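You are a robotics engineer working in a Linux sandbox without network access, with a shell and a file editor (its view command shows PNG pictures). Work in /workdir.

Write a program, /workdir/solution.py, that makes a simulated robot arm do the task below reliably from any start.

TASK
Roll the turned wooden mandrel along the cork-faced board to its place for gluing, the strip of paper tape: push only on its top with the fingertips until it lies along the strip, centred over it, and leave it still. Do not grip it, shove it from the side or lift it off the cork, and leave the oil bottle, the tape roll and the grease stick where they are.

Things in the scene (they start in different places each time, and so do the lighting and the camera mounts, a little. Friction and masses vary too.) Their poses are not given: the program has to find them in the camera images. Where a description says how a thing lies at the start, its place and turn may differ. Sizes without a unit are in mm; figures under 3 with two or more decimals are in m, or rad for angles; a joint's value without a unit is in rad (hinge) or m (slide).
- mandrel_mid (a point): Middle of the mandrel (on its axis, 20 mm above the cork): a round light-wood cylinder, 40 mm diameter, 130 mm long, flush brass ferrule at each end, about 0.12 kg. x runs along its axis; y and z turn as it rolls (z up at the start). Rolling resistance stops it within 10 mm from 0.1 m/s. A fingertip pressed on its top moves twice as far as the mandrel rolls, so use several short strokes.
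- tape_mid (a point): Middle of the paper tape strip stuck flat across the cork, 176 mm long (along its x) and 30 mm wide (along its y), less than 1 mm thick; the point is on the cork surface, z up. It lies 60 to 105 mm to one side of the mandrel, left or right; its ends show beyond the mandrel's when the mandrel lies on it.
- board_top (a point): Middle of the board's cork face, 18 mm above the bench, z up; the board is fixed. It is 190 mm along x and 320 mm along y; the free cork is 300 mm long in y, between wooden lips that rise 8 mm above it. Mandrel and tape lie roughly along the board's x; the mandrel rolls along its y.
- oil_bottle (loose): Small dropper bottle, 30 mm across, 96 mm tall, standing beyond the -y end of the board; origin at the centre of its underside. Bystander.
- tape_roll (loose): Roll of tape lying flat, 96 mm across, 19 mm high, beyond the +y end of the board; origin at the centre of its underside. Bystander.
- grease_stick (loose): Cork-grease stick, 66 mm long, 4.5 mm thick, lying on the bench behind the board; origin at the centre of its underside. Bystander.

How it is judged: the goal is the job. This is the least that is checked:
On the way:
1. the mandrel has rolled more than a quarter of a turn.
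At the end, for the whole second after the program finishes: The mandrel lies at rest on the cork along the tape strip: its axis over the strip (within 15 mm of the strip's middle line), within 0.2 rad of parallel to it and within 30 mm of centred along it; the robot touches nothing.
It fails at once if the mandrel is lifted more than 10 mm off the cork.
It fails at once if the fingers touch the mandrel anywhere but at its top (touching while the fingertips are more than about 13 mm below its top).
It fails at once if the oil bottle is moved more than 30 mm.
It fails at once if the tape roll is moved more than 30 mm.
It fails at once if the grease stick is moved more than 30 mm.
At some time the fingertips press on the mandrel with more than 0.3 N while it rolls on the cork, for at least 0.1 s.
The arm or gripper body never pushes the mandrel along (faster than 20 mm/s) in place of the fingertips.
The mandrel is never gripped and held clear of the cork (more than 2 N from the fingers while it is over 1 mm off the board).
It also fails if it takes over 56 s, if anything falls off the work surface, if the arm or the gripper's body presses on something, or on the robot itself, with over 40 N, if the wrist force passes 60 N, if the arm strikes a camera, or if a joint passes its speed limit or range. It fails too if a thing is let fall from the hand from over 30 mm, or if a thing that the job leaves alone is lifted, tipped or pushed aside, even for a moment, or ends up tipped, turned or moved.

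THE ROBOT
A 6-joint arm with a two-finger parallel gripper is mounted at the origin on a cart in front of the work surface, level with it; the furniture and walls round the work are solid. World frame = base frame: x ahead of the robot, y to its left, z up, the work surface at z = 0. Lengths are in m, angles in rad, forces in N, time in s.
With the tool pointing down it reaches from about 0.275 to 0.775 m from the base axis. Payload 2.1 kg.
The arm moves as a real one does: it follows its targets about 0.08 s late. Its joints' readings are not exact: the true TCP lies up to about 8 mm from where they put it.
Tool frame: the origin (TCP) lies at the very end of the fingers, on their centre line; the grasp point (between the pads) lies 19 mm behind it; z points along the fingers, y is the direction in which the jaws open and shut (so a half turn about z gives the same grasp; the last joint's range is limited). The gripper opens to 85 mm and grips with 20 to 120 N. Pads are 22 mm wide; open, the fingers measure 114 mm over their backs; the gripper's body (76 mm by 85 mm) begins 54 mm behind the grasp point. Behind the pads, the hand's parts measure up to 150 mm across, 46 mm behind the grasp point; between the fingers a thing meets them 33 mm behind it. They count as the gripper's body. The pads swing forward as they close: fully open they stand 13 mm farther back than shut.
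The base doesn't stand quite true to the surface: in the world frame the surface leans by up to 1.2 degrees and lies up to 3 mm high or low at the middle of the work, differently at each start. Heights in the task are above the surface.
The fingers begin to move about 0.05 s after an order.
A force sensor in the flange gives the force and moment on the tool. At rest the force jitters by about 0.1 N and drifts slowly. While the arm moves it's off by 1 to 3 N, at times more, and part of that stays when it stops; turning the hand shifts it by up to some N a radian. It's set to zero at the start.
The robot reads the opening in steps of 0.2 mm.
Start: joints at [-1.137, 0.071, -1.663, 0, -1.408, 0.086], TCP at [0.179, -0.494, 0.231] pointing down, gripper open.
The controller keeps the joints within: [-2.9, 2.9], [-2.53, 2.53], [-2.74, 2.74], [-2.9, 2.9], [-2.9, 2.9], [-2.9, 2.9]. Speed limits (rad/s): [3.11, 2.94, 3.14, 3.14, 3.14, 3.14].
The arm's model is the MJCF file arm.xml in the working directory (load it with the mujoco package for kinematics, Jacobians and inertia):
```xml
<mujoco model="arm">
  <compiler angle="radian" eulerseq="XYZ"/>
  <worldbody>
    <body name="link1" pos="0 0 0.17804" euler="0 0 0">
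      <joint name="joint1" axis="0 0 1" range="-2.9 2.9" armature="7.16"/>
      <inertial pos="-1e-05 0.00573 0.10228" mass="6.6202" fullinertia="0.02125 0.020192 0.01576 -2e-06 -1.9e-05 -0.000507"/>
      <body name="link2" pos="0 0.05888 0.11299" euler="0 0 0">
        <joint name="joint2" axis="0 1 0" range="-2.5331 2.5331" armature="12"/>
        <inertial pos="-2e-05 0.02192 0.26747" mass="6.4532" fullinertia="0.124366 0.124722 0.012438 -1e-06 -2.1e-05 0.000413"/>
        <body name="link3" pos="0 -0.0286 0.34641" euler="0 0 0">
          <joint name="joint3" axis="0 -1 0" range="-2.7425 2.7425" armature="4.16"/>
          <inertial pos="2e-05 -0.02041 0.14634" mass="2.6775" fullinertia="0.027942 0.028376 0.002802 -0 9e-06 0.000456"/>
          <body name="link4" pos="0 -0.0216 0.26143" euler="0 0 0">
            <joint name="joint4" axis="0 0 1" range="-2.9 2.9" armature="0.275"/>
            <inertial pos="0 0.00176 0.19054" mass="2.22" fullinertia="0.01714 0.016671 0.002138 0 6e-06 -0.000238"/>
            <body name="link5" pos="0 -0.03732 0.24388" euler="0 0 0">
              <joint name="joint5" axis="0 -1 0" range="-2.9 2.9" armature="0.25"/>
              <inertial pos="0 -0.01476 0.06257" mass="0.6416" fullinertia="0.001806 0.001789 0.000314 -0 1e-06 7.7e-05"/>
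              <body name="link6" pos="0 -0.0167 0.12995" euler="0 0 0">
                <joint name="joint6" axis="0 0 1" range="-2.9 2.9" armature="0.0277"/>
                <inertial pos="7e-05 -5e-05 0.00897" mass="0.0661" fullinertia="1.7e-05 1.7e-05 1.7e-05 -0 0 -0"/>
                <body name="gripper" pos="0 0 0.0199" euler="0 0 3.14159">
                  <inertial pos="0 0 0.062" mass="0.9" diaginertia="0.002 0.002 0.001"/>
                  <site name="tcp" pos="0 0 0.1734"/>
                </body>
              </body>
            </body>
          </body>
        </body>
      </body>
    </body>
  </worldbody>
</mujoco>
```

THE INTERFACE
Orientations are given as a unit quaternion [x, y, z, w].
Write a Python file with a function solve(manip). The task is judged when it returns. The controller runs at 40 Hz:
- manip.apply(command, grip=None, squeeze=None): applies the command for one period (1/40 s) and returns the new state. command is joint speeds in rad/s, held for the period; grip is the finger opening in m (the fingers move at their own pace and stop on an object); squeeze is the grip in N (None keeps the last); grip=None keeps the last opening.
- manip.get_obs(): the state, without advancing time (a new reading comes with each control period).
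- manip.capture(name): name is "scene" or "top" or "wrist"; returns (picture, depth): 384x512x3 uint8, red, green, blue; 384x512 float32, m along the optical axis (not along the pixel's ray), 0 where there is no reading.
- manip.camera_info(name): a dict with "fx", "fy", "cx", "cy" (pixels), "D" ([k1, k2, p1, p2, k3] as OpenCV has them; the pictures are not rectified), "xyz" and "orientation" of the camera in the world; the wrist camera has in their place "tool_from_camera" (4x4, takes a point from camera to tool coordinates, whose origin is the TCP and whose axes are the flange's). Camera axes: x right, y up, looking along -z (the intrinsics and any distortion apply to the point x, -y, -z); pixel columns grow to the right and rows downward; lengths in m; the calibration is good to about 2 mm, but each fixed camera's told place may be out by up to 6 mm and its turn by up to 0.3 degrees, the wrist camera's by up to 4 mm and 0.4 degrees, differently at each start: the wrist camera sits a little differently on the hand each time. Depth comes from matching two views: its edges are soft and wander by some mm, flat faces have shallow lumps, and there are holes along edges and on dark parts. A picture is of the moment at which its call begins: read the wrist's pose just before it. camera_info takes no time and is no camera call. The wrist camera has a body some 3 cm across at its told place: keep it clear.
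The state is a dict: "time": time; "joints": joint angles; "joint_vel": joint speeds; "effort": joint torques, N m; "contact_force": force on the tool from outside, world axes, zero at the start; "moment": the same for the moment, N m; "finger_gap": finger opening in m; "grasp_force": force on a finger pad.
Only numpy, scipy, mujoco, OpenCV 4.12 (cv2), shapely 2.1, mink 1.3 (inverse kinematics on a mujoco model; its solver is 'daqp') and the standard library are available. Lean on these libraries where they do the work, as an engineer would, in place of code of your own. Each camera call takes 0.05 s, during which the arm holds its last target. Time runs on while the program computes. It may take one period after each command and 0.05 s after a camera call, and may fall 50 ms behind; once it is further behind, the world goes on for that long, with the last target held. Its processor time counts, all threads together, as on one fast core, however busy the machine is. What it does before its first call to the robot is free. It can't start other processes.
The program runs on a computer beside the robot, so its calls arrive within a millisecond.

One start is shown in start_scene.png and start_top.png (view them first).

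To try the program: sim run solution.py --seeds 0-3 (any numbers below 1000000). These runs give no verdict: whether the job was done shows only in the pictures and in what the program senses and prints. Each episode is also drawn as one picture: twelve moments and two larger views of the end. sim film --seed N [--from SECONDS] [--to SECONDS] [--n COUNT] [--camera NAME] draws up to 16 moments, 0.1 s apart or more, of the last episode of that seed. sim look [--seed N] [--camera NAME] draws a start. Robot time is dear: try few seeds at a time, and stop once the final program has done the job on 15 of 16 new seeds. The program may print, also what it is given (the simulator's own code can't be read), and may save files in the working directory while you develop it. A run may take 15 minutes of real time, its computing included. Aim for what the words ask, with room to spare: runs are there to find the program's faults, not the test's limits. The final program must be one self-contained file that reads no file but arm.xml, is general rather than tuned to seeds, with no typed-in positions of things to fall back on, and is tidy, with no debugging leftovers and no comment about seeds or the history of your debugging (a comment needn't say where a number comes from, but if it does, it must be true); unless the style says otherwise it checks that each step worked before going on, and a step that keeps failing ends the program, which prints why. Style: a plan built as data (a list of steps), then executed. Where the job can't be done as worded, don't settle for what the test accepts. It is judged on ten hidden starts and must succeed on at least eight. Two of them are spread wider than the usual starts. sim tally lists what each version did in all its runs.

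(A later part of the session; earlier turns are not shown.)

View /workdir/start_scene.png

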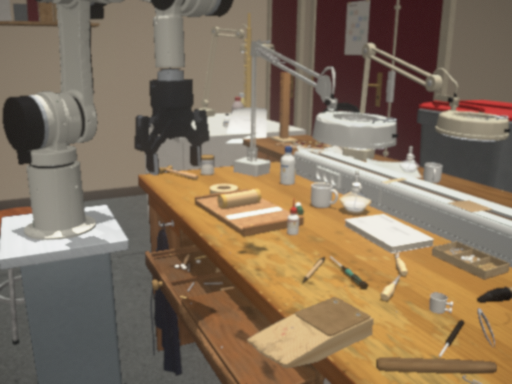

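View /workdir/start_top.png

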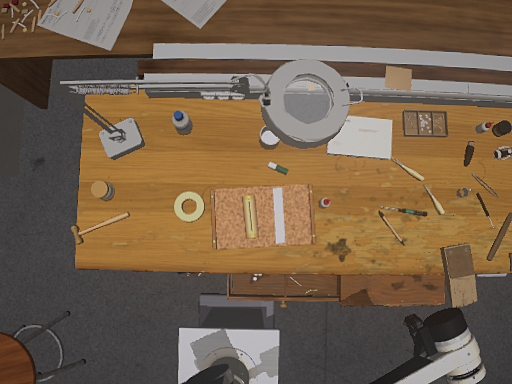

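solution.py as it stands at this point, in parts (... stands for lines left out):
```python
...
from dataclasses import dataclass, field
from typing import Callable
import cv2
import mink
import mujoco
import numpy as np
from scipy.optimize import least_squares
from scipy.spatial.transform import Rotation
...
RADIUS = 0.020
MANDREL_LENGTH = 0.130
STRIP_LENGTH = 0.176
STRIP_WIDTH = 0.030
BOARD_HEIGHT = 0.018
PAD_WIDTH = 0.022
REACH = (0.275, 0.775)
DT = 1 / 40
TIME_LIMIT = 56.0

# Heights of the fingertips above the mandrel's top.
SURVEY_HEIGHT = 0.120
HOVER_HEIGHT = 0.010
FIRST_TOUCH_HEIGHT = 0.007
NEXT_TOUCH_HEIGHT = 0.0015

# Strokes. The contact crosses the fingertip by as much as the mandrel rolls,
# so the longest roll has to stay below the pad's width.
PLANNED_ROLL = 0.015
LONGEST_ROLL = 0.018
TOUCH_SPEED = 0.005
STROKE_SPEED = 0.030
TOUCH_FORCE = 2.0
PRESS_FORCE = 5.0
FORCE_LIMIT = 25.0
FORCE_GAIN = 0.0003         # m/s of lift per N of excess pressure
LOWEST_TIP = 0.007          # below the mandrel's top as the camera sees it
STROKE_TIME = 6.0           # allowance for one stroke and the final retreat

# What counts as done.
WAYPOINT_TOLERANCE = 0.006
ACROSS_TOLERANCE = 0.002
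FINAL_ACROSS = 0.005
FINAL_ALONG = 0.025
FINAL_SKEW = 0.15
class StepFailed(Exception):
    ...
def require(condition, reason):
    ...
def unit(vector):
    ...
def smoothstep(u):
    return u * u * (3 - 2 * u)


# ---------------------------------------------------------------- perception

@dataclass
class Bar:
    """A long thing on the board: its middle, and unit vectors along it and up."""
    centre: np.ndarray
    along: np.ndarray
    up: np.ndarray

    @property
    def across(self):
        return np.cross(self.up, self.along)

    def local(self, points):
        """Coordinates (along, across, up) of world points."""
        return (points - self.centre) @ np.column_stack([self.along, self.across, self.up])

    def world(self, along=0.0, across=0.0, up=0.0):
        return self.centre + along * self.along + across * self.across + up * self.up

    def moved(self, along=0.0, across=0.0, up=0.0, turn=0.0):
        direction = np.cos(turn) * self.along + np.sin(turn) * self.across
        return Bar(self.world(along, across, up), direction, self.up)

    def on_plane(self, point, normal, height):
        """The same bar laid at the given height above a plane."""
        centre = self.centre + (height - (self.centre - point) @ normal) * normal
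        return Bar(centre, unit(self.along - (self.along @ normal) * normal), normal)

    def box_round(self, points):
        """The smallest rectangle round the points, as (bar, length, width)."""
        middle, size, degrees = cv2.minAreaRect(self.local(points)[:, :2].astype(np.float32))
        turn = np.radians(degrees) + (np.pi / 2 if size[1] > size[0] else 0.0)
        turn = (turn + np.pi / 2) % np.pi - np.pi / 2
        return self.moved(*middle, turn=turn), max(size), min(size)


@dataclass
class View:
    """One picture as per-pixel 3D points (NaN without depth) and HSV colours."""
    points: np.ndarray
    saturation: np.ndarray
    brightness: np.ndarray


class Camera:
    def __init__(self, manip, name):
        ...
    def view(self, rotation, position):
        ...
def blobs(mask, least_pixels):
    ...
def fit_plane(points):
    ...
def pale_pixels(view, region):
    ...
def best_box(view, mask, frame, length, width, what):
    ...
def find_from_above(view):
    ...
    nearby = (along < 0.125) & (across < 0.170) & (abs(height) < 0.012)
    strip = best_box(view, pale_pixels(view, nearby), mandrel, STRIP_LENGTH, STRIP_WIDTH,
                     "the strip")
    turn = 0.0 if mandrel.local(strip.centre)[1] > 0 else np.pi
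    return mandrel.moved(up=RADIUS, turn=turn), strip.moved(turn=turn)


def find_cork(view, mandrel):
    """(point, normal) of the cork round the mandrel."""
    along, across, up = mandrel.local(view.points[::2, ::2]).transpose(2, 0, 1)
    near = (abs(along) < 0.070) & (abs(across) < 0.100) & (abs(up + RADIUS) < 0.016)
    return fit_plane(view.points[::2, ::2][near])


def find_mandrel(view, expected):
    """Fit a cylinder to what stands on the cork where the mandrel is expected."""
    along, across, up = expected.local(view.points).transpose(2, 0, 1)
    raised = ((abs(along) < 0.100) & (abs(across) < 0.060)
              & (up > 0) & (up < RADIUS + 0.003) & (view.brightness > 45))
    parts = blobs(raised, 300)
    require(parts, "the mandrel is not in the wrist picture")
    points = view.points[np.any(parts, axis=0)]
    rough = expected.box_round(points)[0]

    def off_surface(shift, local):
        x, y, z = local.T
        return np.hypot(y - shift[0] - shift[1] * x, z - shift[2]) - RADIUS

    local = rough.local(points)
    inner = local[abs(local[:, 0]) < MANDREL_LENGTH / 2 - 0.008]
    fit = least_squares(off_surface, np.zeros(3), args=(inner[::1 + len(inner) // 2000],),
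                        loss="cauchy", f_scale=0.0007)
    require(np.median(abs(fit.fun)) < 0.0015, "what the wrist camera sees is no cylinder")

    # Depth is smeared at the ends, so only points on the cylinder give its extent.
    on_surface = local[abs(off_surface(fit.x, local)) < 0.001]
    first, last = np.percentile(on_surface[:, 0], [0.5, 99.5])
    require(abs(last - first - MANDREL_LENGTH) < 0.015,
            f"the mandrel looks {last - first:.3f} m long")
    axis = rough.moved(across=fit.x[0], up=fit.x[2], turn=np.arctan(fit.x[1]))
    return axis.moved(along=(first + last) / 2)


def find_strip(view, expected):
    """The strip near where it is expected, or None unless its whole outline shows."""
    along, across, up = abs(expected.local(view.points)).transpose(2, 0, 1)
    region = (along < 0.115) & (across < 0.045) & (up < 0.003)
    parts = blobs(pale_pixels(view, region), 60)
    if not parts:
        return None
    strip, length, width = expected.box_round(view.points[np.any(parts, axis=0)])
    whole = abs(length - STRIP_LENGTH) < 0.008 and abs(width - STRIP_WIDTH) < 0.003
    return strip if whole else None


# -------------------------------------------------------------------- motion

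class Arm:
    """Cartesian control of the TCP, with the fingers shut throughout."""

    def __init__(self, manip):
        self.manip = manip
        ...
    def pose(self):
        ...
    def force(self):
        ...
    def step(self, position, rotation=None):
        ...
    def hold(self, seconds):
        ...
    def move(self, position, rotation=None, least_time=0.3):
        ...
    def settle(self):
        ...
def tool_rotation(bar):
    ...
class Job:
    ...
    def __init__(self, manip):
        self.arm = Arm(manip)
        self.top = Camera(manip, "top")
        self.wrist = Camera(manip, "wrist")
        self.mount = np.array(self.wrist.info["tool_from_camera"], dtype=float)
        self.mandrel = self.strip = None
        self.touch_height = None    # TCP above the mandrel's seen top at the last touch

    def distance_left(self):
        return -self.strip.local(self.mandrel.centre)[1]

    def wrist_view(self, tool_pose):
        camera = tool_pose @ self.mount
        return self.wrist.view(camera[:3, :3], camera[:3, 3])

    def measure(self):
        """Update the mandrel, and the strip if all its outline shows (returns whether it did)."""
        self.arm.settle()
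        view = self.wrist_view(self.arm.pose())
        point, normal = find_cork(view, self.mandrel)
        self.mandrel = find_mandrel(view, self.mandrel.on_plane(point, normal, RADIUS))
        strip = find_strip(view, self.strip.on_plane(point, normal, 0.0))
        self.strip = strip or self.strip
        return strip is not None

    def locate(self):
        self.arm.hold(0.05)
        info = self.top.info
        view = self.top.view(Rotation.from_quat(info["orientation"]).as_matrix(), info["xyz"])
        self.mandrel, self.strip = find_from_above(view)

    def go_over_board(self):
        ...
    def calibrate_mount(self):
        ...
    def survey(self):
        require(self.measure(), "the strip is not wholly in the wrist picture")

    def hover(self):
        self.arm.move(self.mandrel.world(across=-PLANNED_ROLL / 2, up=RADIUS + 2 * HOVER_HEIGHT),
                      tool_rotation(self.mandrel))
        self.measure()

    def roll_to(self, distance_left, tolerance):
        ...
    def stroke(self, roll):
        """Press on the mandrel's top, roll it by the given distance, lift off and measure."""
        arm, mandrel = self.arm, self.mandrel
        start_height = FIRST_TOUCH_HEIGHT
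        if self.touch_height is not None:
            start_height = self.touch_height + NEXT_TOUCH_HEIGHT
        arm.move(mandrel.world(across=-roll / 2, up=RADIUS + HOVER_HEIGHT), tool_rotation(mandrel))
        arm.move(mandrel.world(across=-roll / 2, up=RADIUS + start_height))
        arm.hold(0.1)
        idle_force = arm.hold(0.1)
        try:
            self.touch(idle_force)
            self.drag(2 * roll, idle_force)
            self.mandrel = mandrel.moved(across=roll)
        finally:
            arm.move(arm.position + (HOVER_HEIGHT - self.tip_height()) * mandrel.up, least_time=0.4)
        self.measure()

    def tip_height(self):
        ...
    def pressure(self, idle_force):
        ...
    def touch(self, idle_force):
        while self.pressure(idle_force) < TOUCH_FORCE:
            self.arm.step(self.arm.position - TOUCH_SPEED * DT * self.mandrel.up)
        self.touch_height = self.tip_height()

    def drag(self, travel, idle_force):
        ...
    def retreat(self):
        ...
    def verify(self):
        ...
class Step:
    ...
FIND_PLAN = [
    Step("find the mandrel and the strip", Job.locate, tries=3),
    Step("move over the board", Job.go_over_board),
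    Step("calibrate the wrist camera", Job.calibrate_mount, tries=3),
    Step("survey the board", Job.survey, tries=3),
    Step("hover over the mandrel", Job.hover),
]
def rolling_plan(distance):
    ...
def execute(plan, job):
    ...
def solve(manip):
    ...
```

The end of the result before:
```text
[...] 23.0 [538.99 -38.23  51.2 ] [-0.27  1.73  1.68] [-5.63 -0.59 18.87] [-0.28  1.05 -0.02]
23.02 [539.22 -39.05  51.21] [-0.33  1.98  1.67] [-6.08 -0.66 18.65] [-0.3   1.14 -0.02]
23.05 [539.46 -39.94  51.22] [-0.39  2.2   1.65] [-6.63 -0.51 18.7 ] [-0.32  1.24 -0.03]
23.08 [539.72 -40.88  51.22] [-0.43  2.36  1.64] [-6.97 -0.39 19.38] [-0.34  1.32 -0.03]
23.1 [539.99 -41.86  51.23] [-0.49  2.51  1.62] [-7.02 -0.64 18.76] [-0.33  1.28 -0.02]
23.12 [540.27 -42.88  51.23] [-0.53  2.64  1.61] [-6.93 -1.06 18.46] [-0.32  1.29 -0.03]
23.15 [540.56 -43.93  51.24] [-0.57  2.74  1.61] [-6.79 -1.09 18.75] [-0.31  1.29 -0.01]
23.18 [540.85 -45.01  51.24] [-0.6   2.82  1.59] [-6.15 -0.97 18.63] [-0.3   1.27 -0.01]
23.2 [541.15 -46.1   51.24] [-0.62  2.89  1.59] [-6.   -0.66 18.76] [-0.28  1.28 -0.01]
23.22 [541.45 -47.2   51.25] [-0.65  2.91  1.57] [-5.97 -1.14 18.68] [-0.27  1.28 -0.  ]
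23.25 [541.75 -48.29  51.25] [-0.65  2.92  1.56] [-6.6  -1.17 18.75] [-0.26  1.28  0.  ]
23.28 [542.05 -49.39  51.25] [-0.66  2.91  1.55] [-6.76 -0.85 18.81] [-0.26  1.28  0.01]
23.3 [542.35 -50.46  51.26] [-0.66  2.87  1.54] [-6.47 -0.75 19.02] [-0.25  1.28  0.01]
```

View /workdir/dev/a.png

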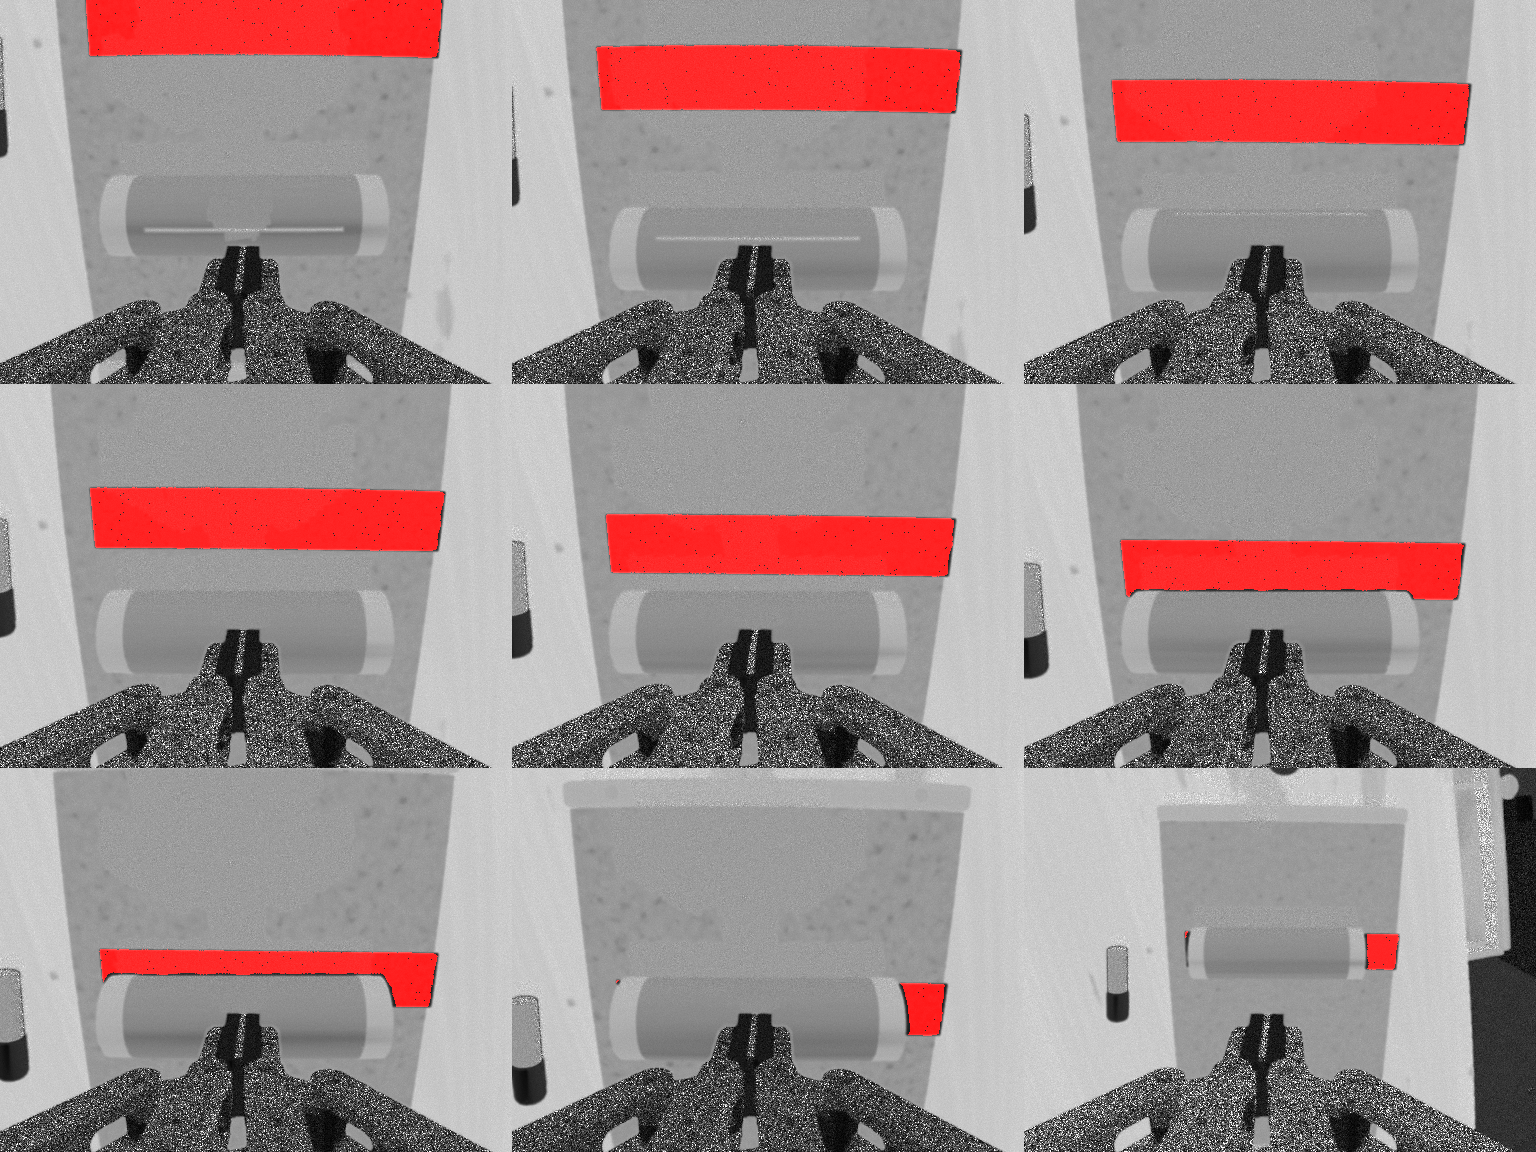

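```bash
cd /workdir; python3 - <<'E'
s=open('solution.py').read()
def rep(a,b):
    global s
    assert s.count(a)==1,a
    s=s.replace(a,b)
def between(a,b,new):
    global s
    s=s[:s.index(a)]+new+s[s.index(b):]
between("def find_cork","def find_mandrel",'''def find_cork(view, mandrel, strip):
    """(point, normal) of the bare cork round the mandrel."""
    points = view.points[::2, ::2]
    along, across, up = mandrel.local(points).transpose(2, 0, 1)
    near = (abs(along) < 0.070) & (abs(across) < 0.100) & (abs(up + RADIUS) < 0.016)
    bare = abs(strip.local(points)[..., 1]) > STRIP_WIDTH / 2 + 0.004
    return fit_plane(points[near & bare])


''')
between("def find_strip(","# -------------------------------------------------------------------- motion",'''def paper_points(view, expected):
    """Points of the strip near where it is expected; none if the picture's edge cuts it."""
    along, across, up = abs(expected.local(view.points)).transpose(2, 0, 1)
    region = (along < 0.115) & (across < 0.045) & (up < 0.003)
    parts = blobs(pale_pixels(view, region), 60)
    paper = np.any(parts, axis=0) if parts else np.zeros_like(region)
    if paper[2:-2, 2:-2].sum() < paper.sum():
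        return np.empty((0, 3))
    return view.points[paper]


def find_strip(view, expected):
    """The strip, or None unless all four of its corners show."""
    points = paper_points(view, expected)
    if len(points) == 0:
        return None
    strip, length, width = expected.box_round(points)
    flat = strip.local(points)[:, :2]
    corners = np.array([[1, 1], [1, -1], [-1, 1], [-1, -1]]) * [length / 2, width / 2]
    whole = (abs(length - STRIP_LENGTH) < 0.008 and abs(width - STRIP_WIDTH) < 0.004
             and all(np.linalg.norm(flat - corner, axis=1).min() < 0.004 for corner in corners))
    return strip if whole else None


def find_strip_by_ends(view, expected):
    """The strip under the mandrel, centred on what shows of its ends."""
    across = expected.local(paper_points(view, expected))[:, 1]
    require(len(across) > 0 and abs(np.ptp(across) - STRIP_WIDTH) < 0.005,
            "no end of the strip shows beyond the mandrel")
    return expected.moved(across=(across.min() + across.max()) / 2)


''')
between("    def measure(self):","    def locate(self):",'''    def look(self):
        """Update the mandrel; returns the view and where in it to expect the strip."""
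        self.arm.settle()
        view = self.wrist_view(self.arm.pose())
        point, normal = find_cork(view, self.mandrel, self.strip)
        self.mandrel = find_mandrel(view, self.mandrel.on_plane(point, normal, RADIUS))
        return view, self.strip.on_plane(point, normal, 0.0)

    def measure(self):
        """Update the mandrel, and the strip if all of it shows (returns whether it did)."""
        strip = find_strip(*self.look())
        self.strip = strip or self.strip
        return strip is not None

''')
rep('''        self.measure()
        along, across, _''','''        self.strip = find_strip_by_ends(*self.look())
        along, across, _''')
rep("NEXT_TOUCH_HEIGHT = 0.0015","NEXT_TOUCH_HEIGHT = 0.002")
rep("        self.touch_height = self.tip_height()\n","        self.touch_height = self.mandrel.local(self.arm.pose()[:3, 3])[2] - RADIUS\n")
rep('''        arm.move(mandrel.world(across=-roll / 2, up=RADIUS + HOVER_HEIGHT), tool''','''        self.touch_height = None
        hover_force = arm.hold(0.05)
        arm.move(mandrel.world(across=-roll / 2, up=RADIUS + HOVER_HEIGHT), tool''')
rep('''        try:
            self.touch(idle_force)''','''        try:
            require(np.linalg.norm(idle_force - hover_force) < EARLY_TOUCH_FORCE,
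                    "the fingertips touched sooner than expected")
            self.touch(idle_force)''')
rep("PRESS_FORCE = 5.0","EARLY_TOUCH_FORCE = 4.0\nPRESS_FORCE = 5.0")
rep("LOWEST_TIP = 0.007 ","LOWEST_TIP = 0.009 ")
rep('''        start_height = FIRST_TOUCH_HEIGHT
        if self.touch_height is not None:
            start_height = self.touch_height + NEXT_TOUCH_HEIGHT
''','''        start_height = FIRST_TOUCH_HEIGHT
        if self.touch_height is not None:
            start_height = self.touch_height + NEXT_TOUCH_HEIGHT
''')
rep("# Heights of the fingertips above the mandrel's top.","# Heights of the fingertips above the mandrel's top. The slow descent onto it starts\n# lower once a touch has shown where the top is.")
open('solution.py','w').write(s)
E
cat solution.py dev/tail.py > dev/dbg.py && sim run dev/dbg.py --seeds 1-4
```

```text
seed 1: ran (28.72 s)
  peaks (forces smoothed over 0.04 s; joint_speed as a share of its limit): {'wrist_N': 8.54, 'joint_speed': 0.27}
  printed:
    t=3.2 strip=True along=-1.7 across=-79.8 up=19.7 skew=0.037 [537.9 -55.1  15.5] [0.026 0.003 1.   ]
    t=4.5 strip=True along=-2.0 across=-79.6 up=19.9 skew=0.031 [537.8 -54.9  15.4] [0.026 0.003 1.   ]
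    t=9.2 strip=True along=-2.1 across=-66.3 up=19.7 skew=0.036 [537.6 -54.6  15.4] [0.026 0.001 1.   ]
       roll 13.3 touch -1.9 n=78 F [3.1, 6.0, 6.3, 7.2, 7.4, 6.8, 6.7, 6.3, 6.2, 5.5]
    t=12.4 strip=True along=-2.8 across=-53.0 up=19.7 skew=0.035 [537.3 -54.6  15.4] [0.027 0.001 1.   ]
       roll 13.2 touch -1.9 n=23 F [3.3, 7.2, 7.4, 7.0, 7.6, 6.9, 6.6, 6.4, 6.0, 5.6]
    t=15.8 strip=True along=-3.1 across=-39.9 up=19.5 skew=0.040 [537.3 -54.5  15.5] [ 0.026 -0.001  1.   ]
       roll 13.2 touch -1.9 n=24 F [4.4, 7.2, 7.4, 7.1, 7.2, 7.3, 6.5, 6.6, 6.3, 5.7]
    t=19.1 strip=True along=-3.6 across=-26.6 up=19.6 skew=0.037 [537.2 -54.6  15.4] [0.027 0.    1.   ]
       roll 13.4 touch -1.9 n=24 F [5.0, 7.5, 7.7, 7.1, 7.7, 7.2, 7.1, 7.0, 6.7, 6.1]
    t=22.4 strip=True along=-4.1 across=-13.3 up=19.7 skew=0.035 [536.9 -54.7  15.4] [0.027 0.    1.   ]
       roll 13.3 touch -1.8 n=23 F [3.3, 7.2, 7.5, 6.8, 6.3, 6.8, 6.8, 6.7, 6.3, 6.0]
    t=25.8 strip=False along=-4.5 across=-0.0 up=19.7 skew=0.036 [536.9 -54.7  15.4] [0.026 0.001 1.   ]
       roll 13.3 touch -1.9 n=24 F [4.0, 6.9, 7.8, 6.7, 6.7, 6.8, 6.7, 6.6, 6.7, 6.2]
    Done: the mandrel is 0.2 mm across the strip, -4.3 mm along it, 0.036 rad from parallel.
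seed 2: ran (31.45 s)
  peaks (forces smoothed over 0.04 s; joint_speed as a share of its limit): {'wrist_N': 12.49, 'joint_speed': 0.34}
  printed:
    t=3.1 strip=True along=-9.0 across=-92.6 up=19.8 skew=0.006 [474.9 -78.1  14.2] [ 0.009 -0.01   1.   ]
    t=4.5 strip=False along=-9.6 across=-93.0 up=19.7 skew=0.009 [474.9 -78.1  14.2] [ 0.01 -0.01  1.  ]
    t=8.8 strip=True along=-9.3 across=-79.3 up=19.5 skew=0.009 [475.4 -77.5  13.8] [ 0.009 -0.015  1.   ]
       roll 13.3 touch -0.9 n=68 F [3.1, 6.6, 6.7, 11.1, 7.8, 5.4, 5.6, 5.7, 5.8, 5.0]
    t=12.1 strip=True along=-9.1 across=-66.3 up=19.6 skew=0.011 [475.4 -77.4  13.9] [ 0.01  -0.012  1.   ]
       roll 12.8 touch -0.8 n=22 F [4.0, 8.7, 8.8, 11.3, 8.3, 6.3, 5.8, 5.2, 5.1]
    t=15.4 strip=True along=-9.1 across=-53.0 up=19.6 skew=0.010 [475.5 -77.2  13.9] [ 0.01  -0.013  1.   ]
       roll 13.1 touch -0.8 n=23 F [4.6, 9.0, 8.8, 11.4, 8.2, 6.4, 5.4, 5.0, 5.4, 5.0]
    t=18.7 strip=True along=-9.4 across=-39.8 up=19.5 skew=0.011 [475.4 -77.3  13.9] [ 0.009 -0.014  1.   ]
       roll 13.1 touch -0.8 n=23 F [5.3, 8.8, 8.8, 12.0, 8.3, 7.1, 5.9, 5.7, 5.2, 5.2]
    t=21.9 strip=True along=-9.5 across=-26.5 up=19.6 skew=0.012 [475.2 -77.2  13.8] [ 0.01  -0.013  1.   ]
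       roll 13.3 touch -0.8 n=22 F [3.0, 8.7, 8.8, 11.0, 8.8, 7.5, 6.4, 5.8, 5.4, 5.3]
    t=25.2 strip=False along=-9.7 across=-13.3 up=19.5 skew=0.012 [475.2 -77.2  13.8] [ 0.01  -0.014  1.   ]
       roll 13.2 touch -0.8 n=23 F [4.0, 9.2, 9.2, 10.9, 8.4, 7.0, 7.0, 6.1, 5.8, 5.5]
    t=28.5 strip=False along=-9.6 across=0.0 up=19.6 skew=0.012 [475.2 -77.2  13.8] [ 0.01  -0.013  1.   ]
       roll 13.3 touch -0.8 n=23 F [4.6, 9.5, 9.1, 8.8, 9.0, 7.3, 6.8, 6.1, 5.9, 5.7]
    Done: the mandrel is 0.3 mm across the strip, -9.8 mm along it, 0.010 rad from parallel.
seed 3: ran (29.05 s)
  peaks (forces smoothed over 0.04 s; joint_speed as a share of its limit): {'wrist_N': 12.59, 'joint_speed': 0.23}
  printed:
    t=3.7 strip=True along=-6.7 across=-75.6 up=20.0 skew=-0.016 [481.   13.8  11.5] [-0.007  0.     1.   ]
    t=5.0 strip=True along=-6.9 across=-75.7 up=20.0 skew=-0.018 [481.1  14.9  11.8] [-0.006 -0.     1.   ]
    t=9.7 strip=True along=-6.5 across=-62.5 up=19.9 skew=-0.012 [481.6  14.4  11.9] [-0.007  0.001  1.   ]
       roll 12.6 touch -2.2 n=80 F [4.0, 7.6, 7.7, 12.6, 8.4, 5.8, 5.7, 5.3, 5.2]
    t=12.9 strip=True along=-6.5 across=-50.2 up=19.8 skew=-0.015 [481.8  14.2  12. ] [-0.006  0.003  1.   ]
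       roll 12.0 touch -2.3 n=24 F [3.5, 8.5, 8.5, 11.5, 8.1, 5.6, 5.1, 5.6, 5.3]
    t=16.2 strip=True along=-6.0 across=-37.6 up=19.8 skew=-0.013 [481.8  14.   12.2] [-0.006  0.003  1.   ]
       roll 12.3 touch -2.3 n=24 F [4.6, 8.9, 8.8, 11.6, 8.2, 6.7, 5.7, 5.0, 4.9]
    t=19.5 strip=True along=-5.9 across=-25.2 up=19.9 skew=-0.011 [482.2  14.1  12.2] [-0.007  0.002  1.   ]
       roll 12.4 touch -2.3 n=23 F [3.1, 9.0, 9.2, 11.2, 8.5, 6.2, 5.7, 4.9, 4.9]
    t=22.8 strip=False along=-5.6 across=-12.4 up=20.0 skew=-0.010 [482.2  14.1  12.2] [-0.007  0.003  1.   ]
       roll 12.6 touch -2.3 n=24 F [4.5, 9.2, 9.4, 10.7, 8.9, 7.4, 6.2, 5.5, 4.9]
    t=26.1 strip=False along=-5.3 across=0.1 up=20.1 skew=-0.010 [482.2  14.1  12.2] [-0.007  0.003  1.   ]
       roll 12.4 touch -2.4 n=24 F [5.4, 9.1, 9.0, 10.0, 9.2, 7.5, 6.3, 5.9, 5.9]
    Done: the mandrel is 0.8 mm across the strip, -6.1 mm along it, -0.013 rad from parallel.
seed 4: ran (24.87 s)
  peaks (forces smoothed over 0.04 s; joint_speed as a share of its limit): {'wrist_N': 8.49, 'joint_speed': 0.22}
  printed:
    t=3.5 strip=True along=-6.6 across=-71.1 up=20.1 skew=0.056 [483.4   1.4  13.1] [0.025 0.009 1.   ]
    t=4.9 strip=True along=-6.8 across=-71.1 up=20.1 skew=0.053 [483.1   2.4  13.5] [0.024 0.009 1.   ]
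    t=8.6 strip=True along=-7.8 across=-56.8 up=19.9 skew=0.057 [483.7   2.   13.8] [0.024 0.011 1.   ]
       roll 14.2 touch 2.7 n=39 F [4.2, 7.2, 7.3, 7.4, 6.5, 5.2, 6.1, 5.6, 5.2, 5.2]
    t=11.9 strip=True along=-9.2 across=-42.6 up=19.8 skew=0.058 [484.    1.7  13.9] [0.024 0.013 1.   ]
       roll 14.2 touch 2.6 n=22 F [3.4, 6.7, 6.6, 6.7, 7.7, 5.8, 6.0, 5.9, 6.0, 5.4]
    t=15.3 strip=True along=-10.4 across=-28.6 up=19.9 skew=0.060 [484.1   1.6  14. ] [0.025 0.012 1.   ]
       roll 14.2 touch 2.7 n=21 F [4.1, 7.0, 7.0, 7.6, 6.7, 6.1, 6.1, 5.6, 6.1, 5.7]
    t=18.6 strip=False along=-11.6 across=-14.3 up=20.0 skew=0.060 [484.1   1.6  14. ] [0.024 0.011 1.   ]
       roll 14.4 touch 2.7 n=21 F [3.6, 7.0, 7.0, 8.8, 6.7, 6.4, 5.9, 6.1, 5.9, 5.4]
    t=21.9 strip=False along=-12.7 across=-0.1 up=20.2 skew=0.060 [484.1   1.6  14. ] [0.024 0.012 1.   ]
       roll 14.3 touch 2.7 n=21 F [3.2, 6.7, 6.9, 8.5, 6.7, 6.4, 6.4, 5.7, 6.5, 5.9]
    Done: the mandrel is 0.4 mm across the strip, -12.9 mm along it, 0.058 rad from parallel.
seed 1 drawn, picture: /workdir/pics/film_17_1.png
seed 2 drawn, picture: /workdir/pics/film_17_2.png
seed 3 drawn, picture: /workdir/pics/film_17_3.png
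seed 4 drawn, picture: /workdir/pics/film_17_4.png
4 run
```

```bash
cd /workdir; sed -i 's/^FIRST_TOUCH_HEIGHT = 0.007/FIRST_TOUCH_HEIGHT = 0.008/; s/One picture as per-pixel 3D points (NaN without depth) and HSV colours/One picture as per-pixel 3D points (NaN without depth), saturation and brightness/' solution.py; sim run solution.py --seeds 100-107
```

View /workdir/pics/film_17_4.png

```text
seed 100: ran (29.3 s)
  peaks (forces smoothed over 0.04 s; joint_speed as a share of its limit): {'wrist_N': 7.97, 'joint_speed': 0.24}
  printed:
    Done: the mandrel is -0.1 mm across the strip, 2.1 mm along it, 0.064 rad from parallel.
seed 101: ran (29.07 s)
  peaks (forces smoothed over 0.04 s; joint_speed as a share of its limit): {'wrist_N': 12.4, 'joint_speed': 0.24}
  printed:
    Done: the mandrel is 0.4 mm across the strip, -5.9 mm along it, 0.045 rad from parallel.
seed 102: ran (24.85 s)
  peaks (forces smoothed over 0.04 s; joint_speed as a share of its limit): {'wrist_N': 8.96, 'joint_speed': 0.22}
  printed:
    Done: the mandrel is 0.2 mm across the strip, 3.3 mm along it, -0.057 rad from parallel.
seed 103: ran (26.25 s)
  peaks (forces smoothed over 0.04 s; joint_speed as a share of its limit): {'wrist_N': 11.43, 'joint_speed': 0.3}
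  printed:
    Done: the mandrel is 0.4 mm across the strip, 3.0 mm along it, -0.003 rad from parallel.
seed 104: ran (28.95 s)
  peaks (forces smoothed over 0.04 s; joint_speed as a share of its limit): {'wrist_N': 12.37, 'joint_speed': 0.37}
  printed:
    Done: the mandrel is 0.2 mm across the strip, 3.6 mm along it, -0.058 rad from parallel.
seed 105: ran (26.62 s)
  peaks (forces smoothed over 0.04 s; joint_speed as a share of its limit): {'wrist_N': 11.39, 'joint_speed': 0.22}
  printed:
    Done: the mandrel is -0.5 mm across the strip, -2.7 mm along it, 0.014 rad from parallel.
seed 106: ran (28.4 s)
  peaks (forces smoothed over 0.04 s; joint_speed as a share of its limit): {'wrist_N': 9.57, 'joint_speed': 0.28}
  printed:
    Done: the mandrel is 0.1 mm across the strip, -6.9 mm along it, 0.021 rad from parallel.
seed 107: ran (28.17 s)
  peaks (forces smoothed over 0.04 s; joint_speed as a share of its limit): {'wrist_N': 8.22, 'joint_speed': 0.27}
  printed:
    Done: the mandrel is -0.1 mm across the strip, 14.0 mm along it, -0.046 rad from parallel.
seed 100 drawn, picture: /workdir/pics/film_25_100.png
seed 101 drawn, picture: /workdir/pics/film_25_101.png
seed 102 drawn, picture: /workdir/pics/film_25_102.png
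seed 103 drawn, picture: /workdir/pics/film_25_103.png
seed 104 drawn, picture: /workdir/pics/film_25_104.png
seed 105 drawn, picture: /workdir/pics/film_25_105.png
seed 106 drawn, picture: /workdir/pics/film_25_106.png
seed 107 drawn, picture: /workdir/pics/film_25_107.png
8 run
```

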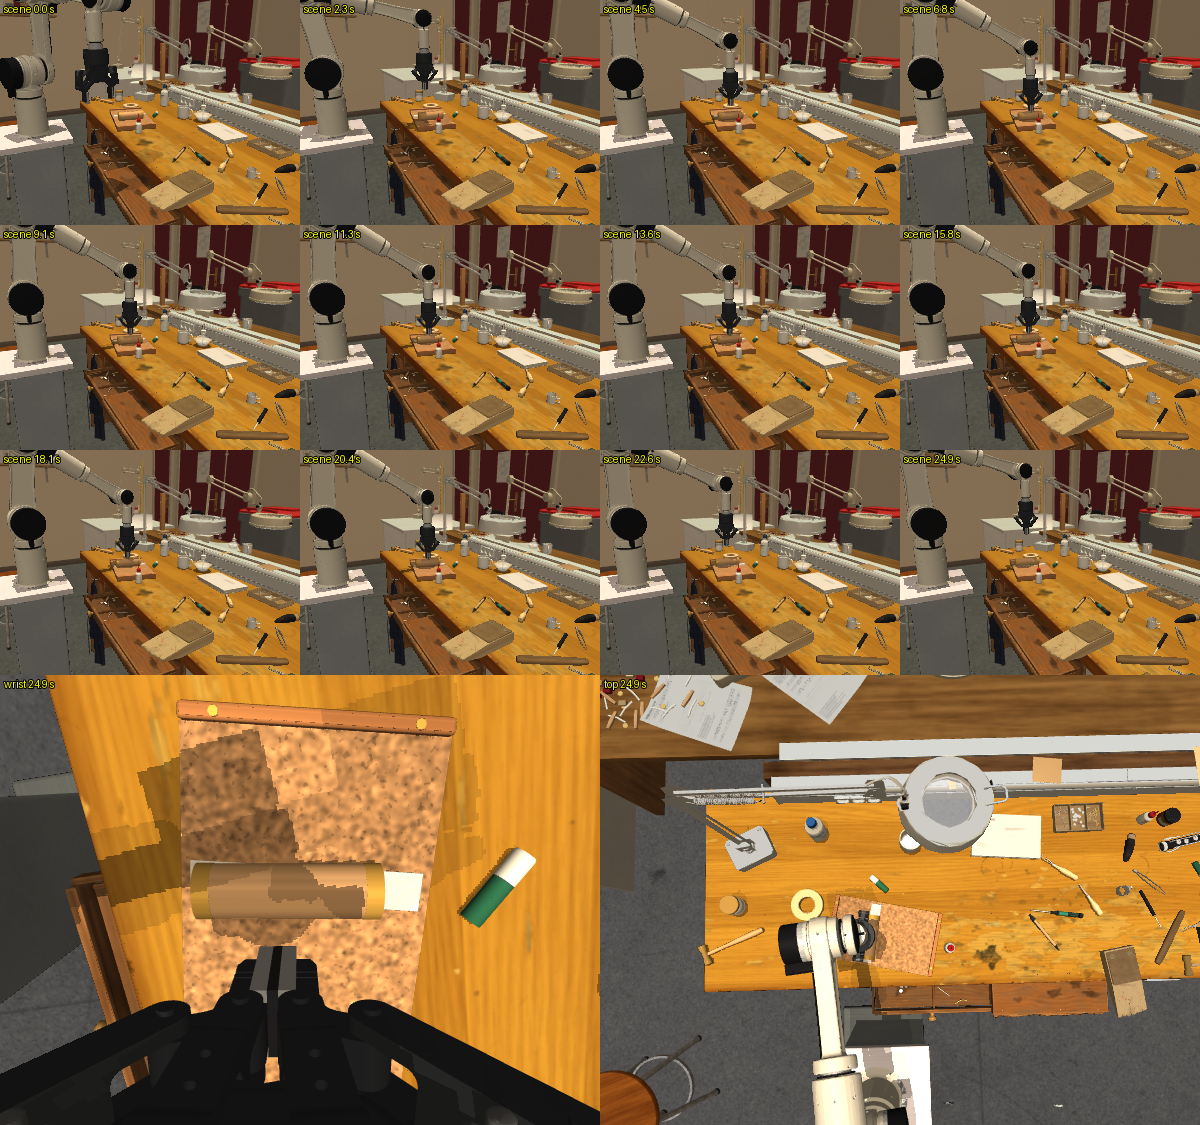

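```bash
cd /workdir; sim run solution.py --seeds 108-115 | grep -v drawn; sim tally; python3 - <<'E'
import cv2,glob,numpy as np
ims=[cv2.resize(cv2.imread(glob.glob(f'pics/film_*_{s}.png')[0])[675:],(900,338),interpolation=cv2.INTER_AREA) for s in range(100,116)]
for k in (0,1): cv2.imwrite(f'dev/e{k}.png',np.vstack([np.hstack(ims[i:i+2]) for i in range(8*k,8*k+8,2)]))
E
```

View /workdir/dev/e0.png

View /workdir/dev/e1.png

```text
seed 108: ran (27.9 s)
  peaks (forces smoothed over 0.04 s; joint_speed as a share of its limit): {'wrist_N': 7.82, 'joint_speed': 0.24}
  printed:
    Done: the mandrel is 0.4 mm across the strip, 5.1 mm along it, 0.001 rad from parallel.
seed 109: ran (28.9 s)
  peaks (forces smoothed over 0.04 s; joint_speed as a share of its limit): {'wrist_N': 11.26, 'joint_speed': 0.22}
  printed:
    Done: the mandrel is 0.3 mm across the strip, -5.8 mm along it, 0.072 rad from parallel.
seed 110: ran (33.37 s)
  peaks (forces smoothed over 0.04 s; joint_speed as a share of its limit): {'wrist_N': 12.0, 'joint_speed': 0.31}
  printed:
    Done: the mandrel is 0.4 mm across the strip, 3.1 mm along it, 0.003 rad from parallel.
seed 111: ran (29.27 s)
  peaks (forces smoothed over 0.04 s; joint_speed as a share of its limit): {'wrist_N': 11.9, 'joint_speed': 0.23}
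  printed:
    Done: the mandrel is 0.1 mm across the strip, 11.5 mm along it, -0.033 rad from parallel.
seed 112: ran (29.6 s)
  peaks (forces smoothed over 0.04 s; joint_speed as a share of its limit): {'wrist_N': 12.46, 'joint_speed': 0.39}
  printed:
    Done: the mandrel is 0.2 mm across the strip, -1.6 mm along it, -0.057 rad from parallel.
seed 113: ran (32.37 s)
  peaks (forces smoothed over 0.04 s; joint_speed as a share of its limit): {'wrist_N': 8.31, 'joint_speed': 0.3}
  printed:
    Done: the mandrel is 0.8 mm across the strip, -4.8 mm along it, 0.003 rad from parallel.
seed 114: ran (27.15 s)
  peaks (forces smoothed over 0.04 s; joint_speed as a share of its limit): {'wrist_N': 7.8, 'joint_speed': 0.25}
  printed:
    Done: the mandrel is 0.1 mm across the strip, 5.1 mm along it, -0.054 rad from parallel.
seed 115: ran (28.32 s)
  peaks (forces smoothed over 0.04 s; joint_speed as a share of its limit): {'wrist_N': 11.34, 'joint_speed': 0.27}
  printed:
    Done: the mandrel is 0.3 mm across the strip, 2.0 mm along it, -0.047 rad from parallel.
8 run
version 1, dev/probe.py: 4 runs, on seeds 0-3; peak wrist force 0 N, highest fall 0 mm, largest shift of a thing to be left alone 0 mm
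version 2, dev/probe2.py: 2 runs, on seeds 1-2; peak wrist force 11 N, highest fall 0 mm, largest shift of a thing to be left alone 0 mm
version 3, dev/dbg.py: 2 runs, on seeds 0-1; peak wrist force 18 N, highest fall 0 mm, largest shift of a thing to be left alone 0 mm
version 4, dev/dbg.py: 3 runs, on seeds 0-2; peak wrist force 20 N, highest fall 0 mm, largest shift of a thing to be left alone 0 mm
version 5, dev/dbg.py: 2 runs, on seeds 1-2; peak wrist force 20 N, highest fall 0 mm, largest shift of a thing to be left alone 0 mm
version 6, dev/dbg.py: 4 runs, on seeds 1-4; peak wrist force 13 N, highest fall 0 mm, largest shift of a thing to be left alone 0 mm
version 7, solution.py as it stands: 16 runs, on seeds 100-115; peak wrist force 12 N, highest fall 0 mm, largest shift of a thing to be left alone 0 mm
```

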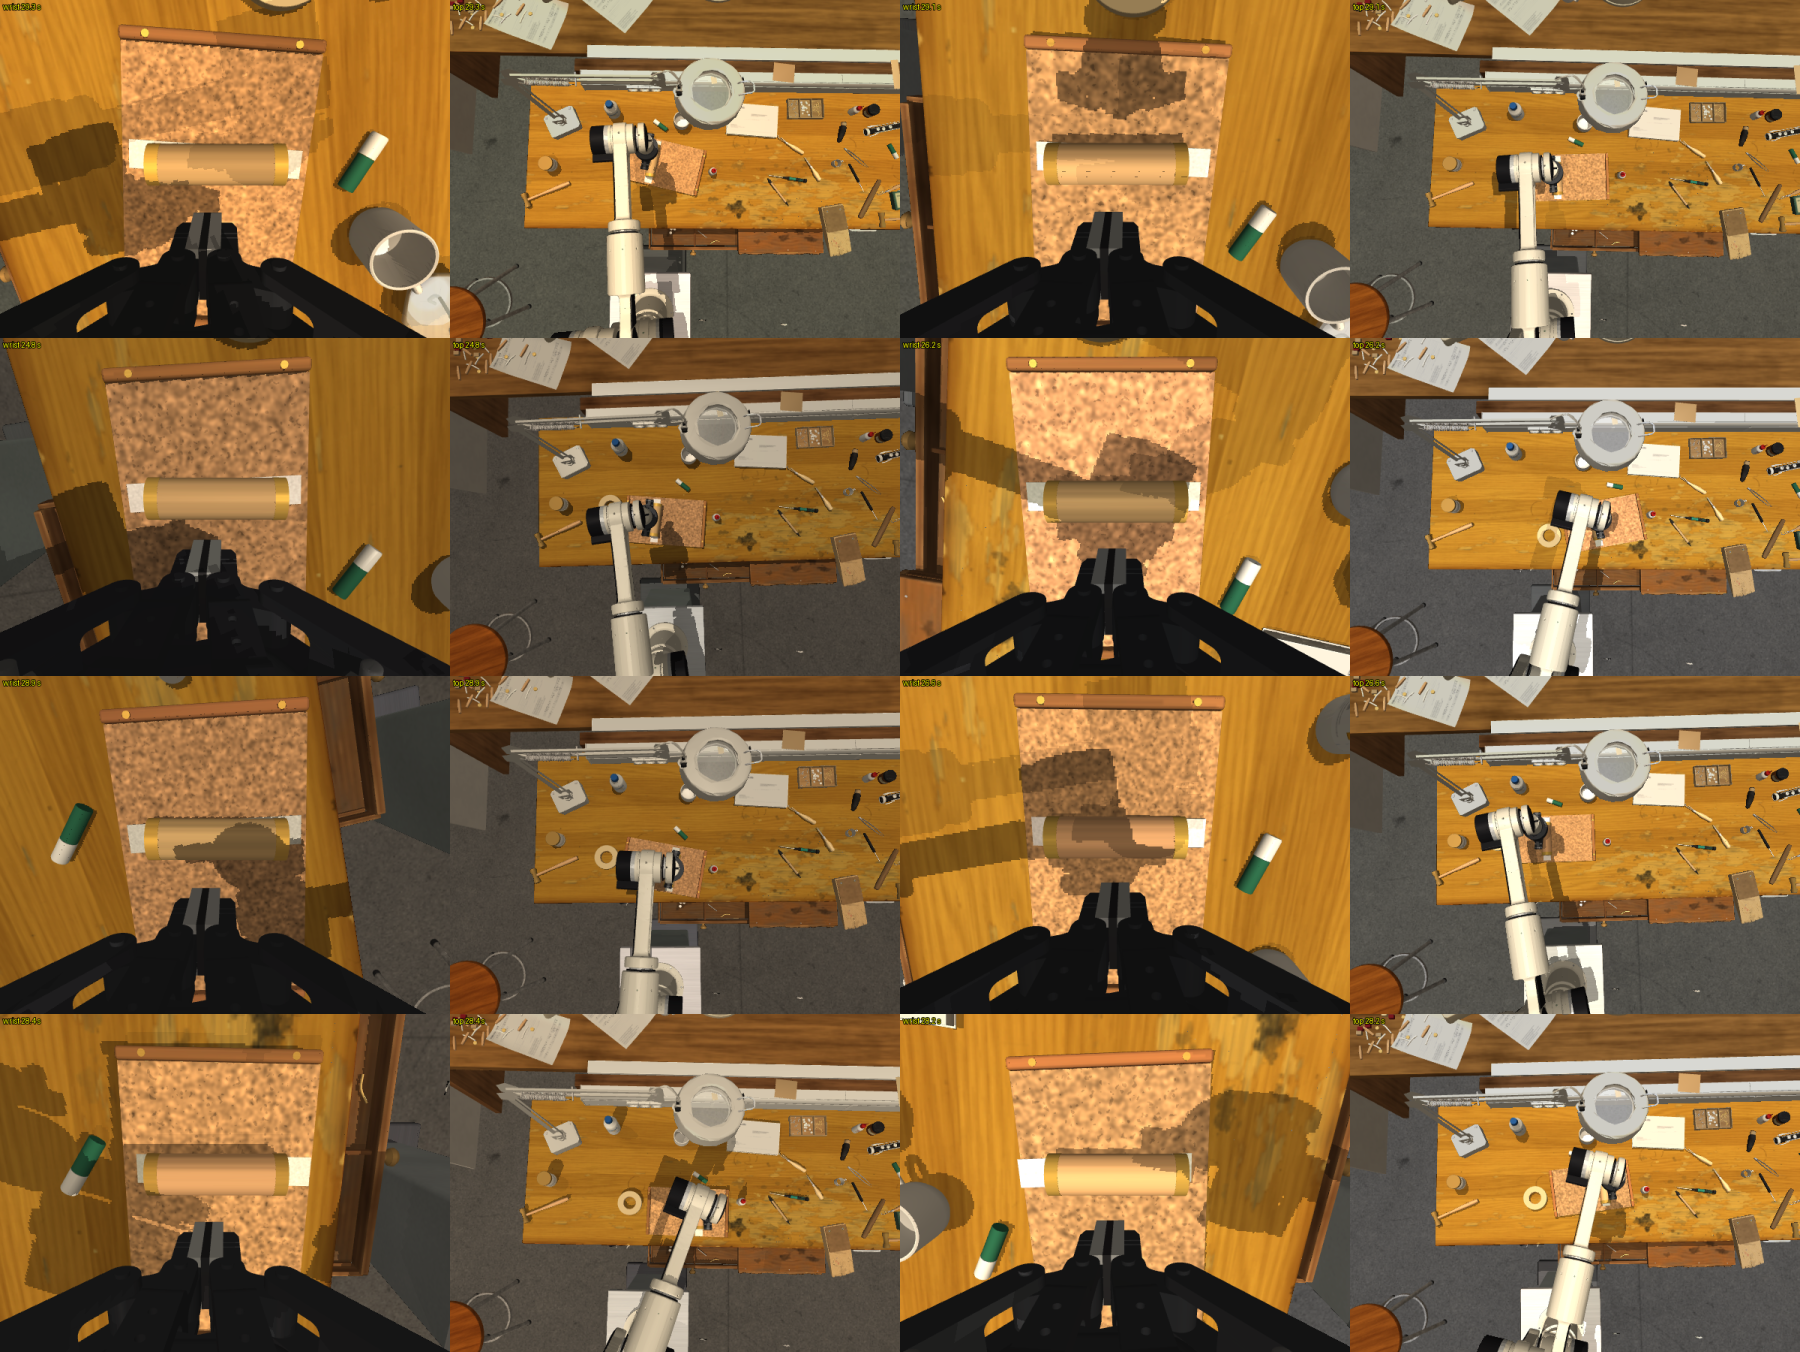

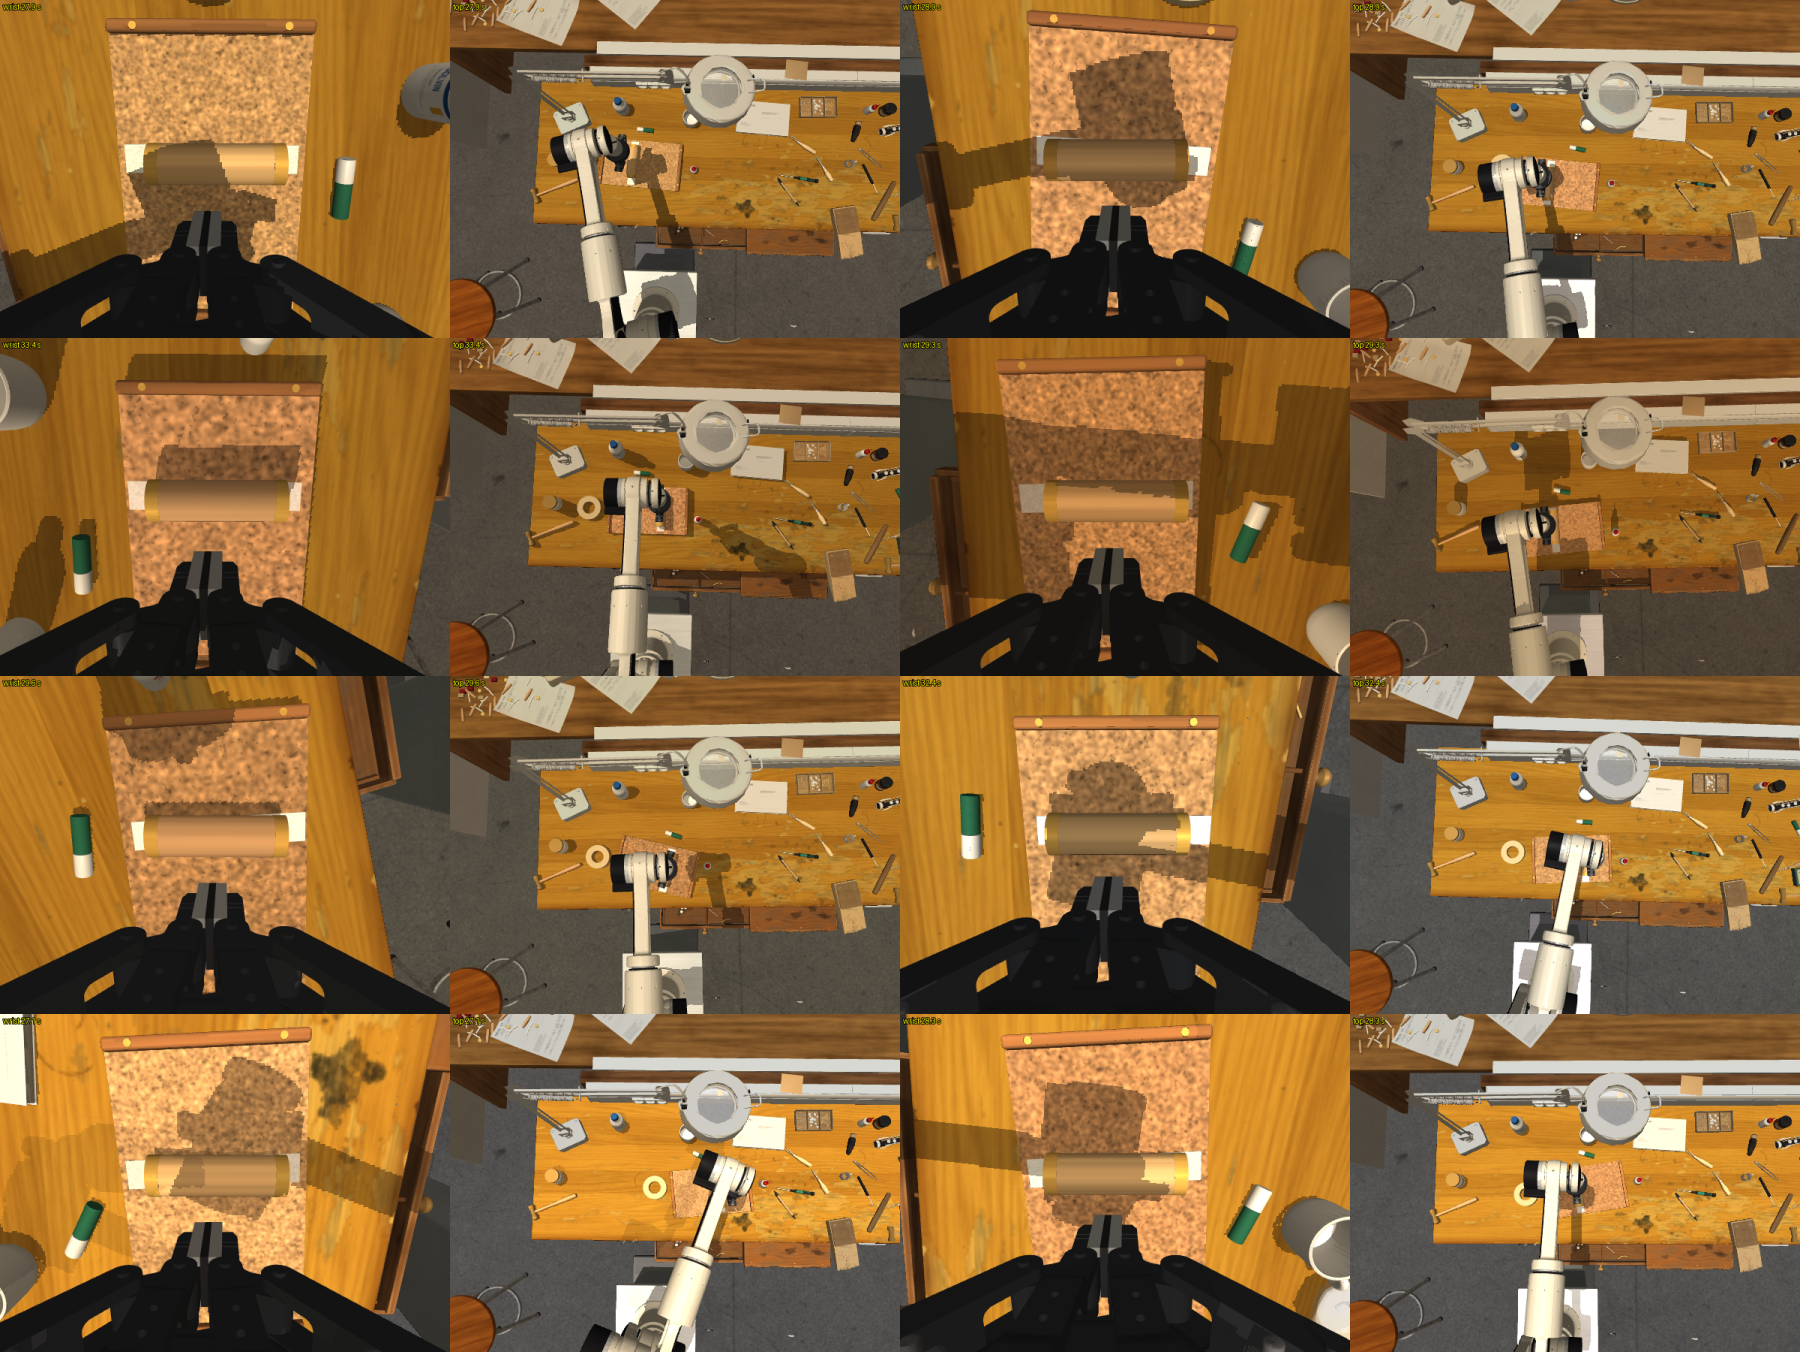

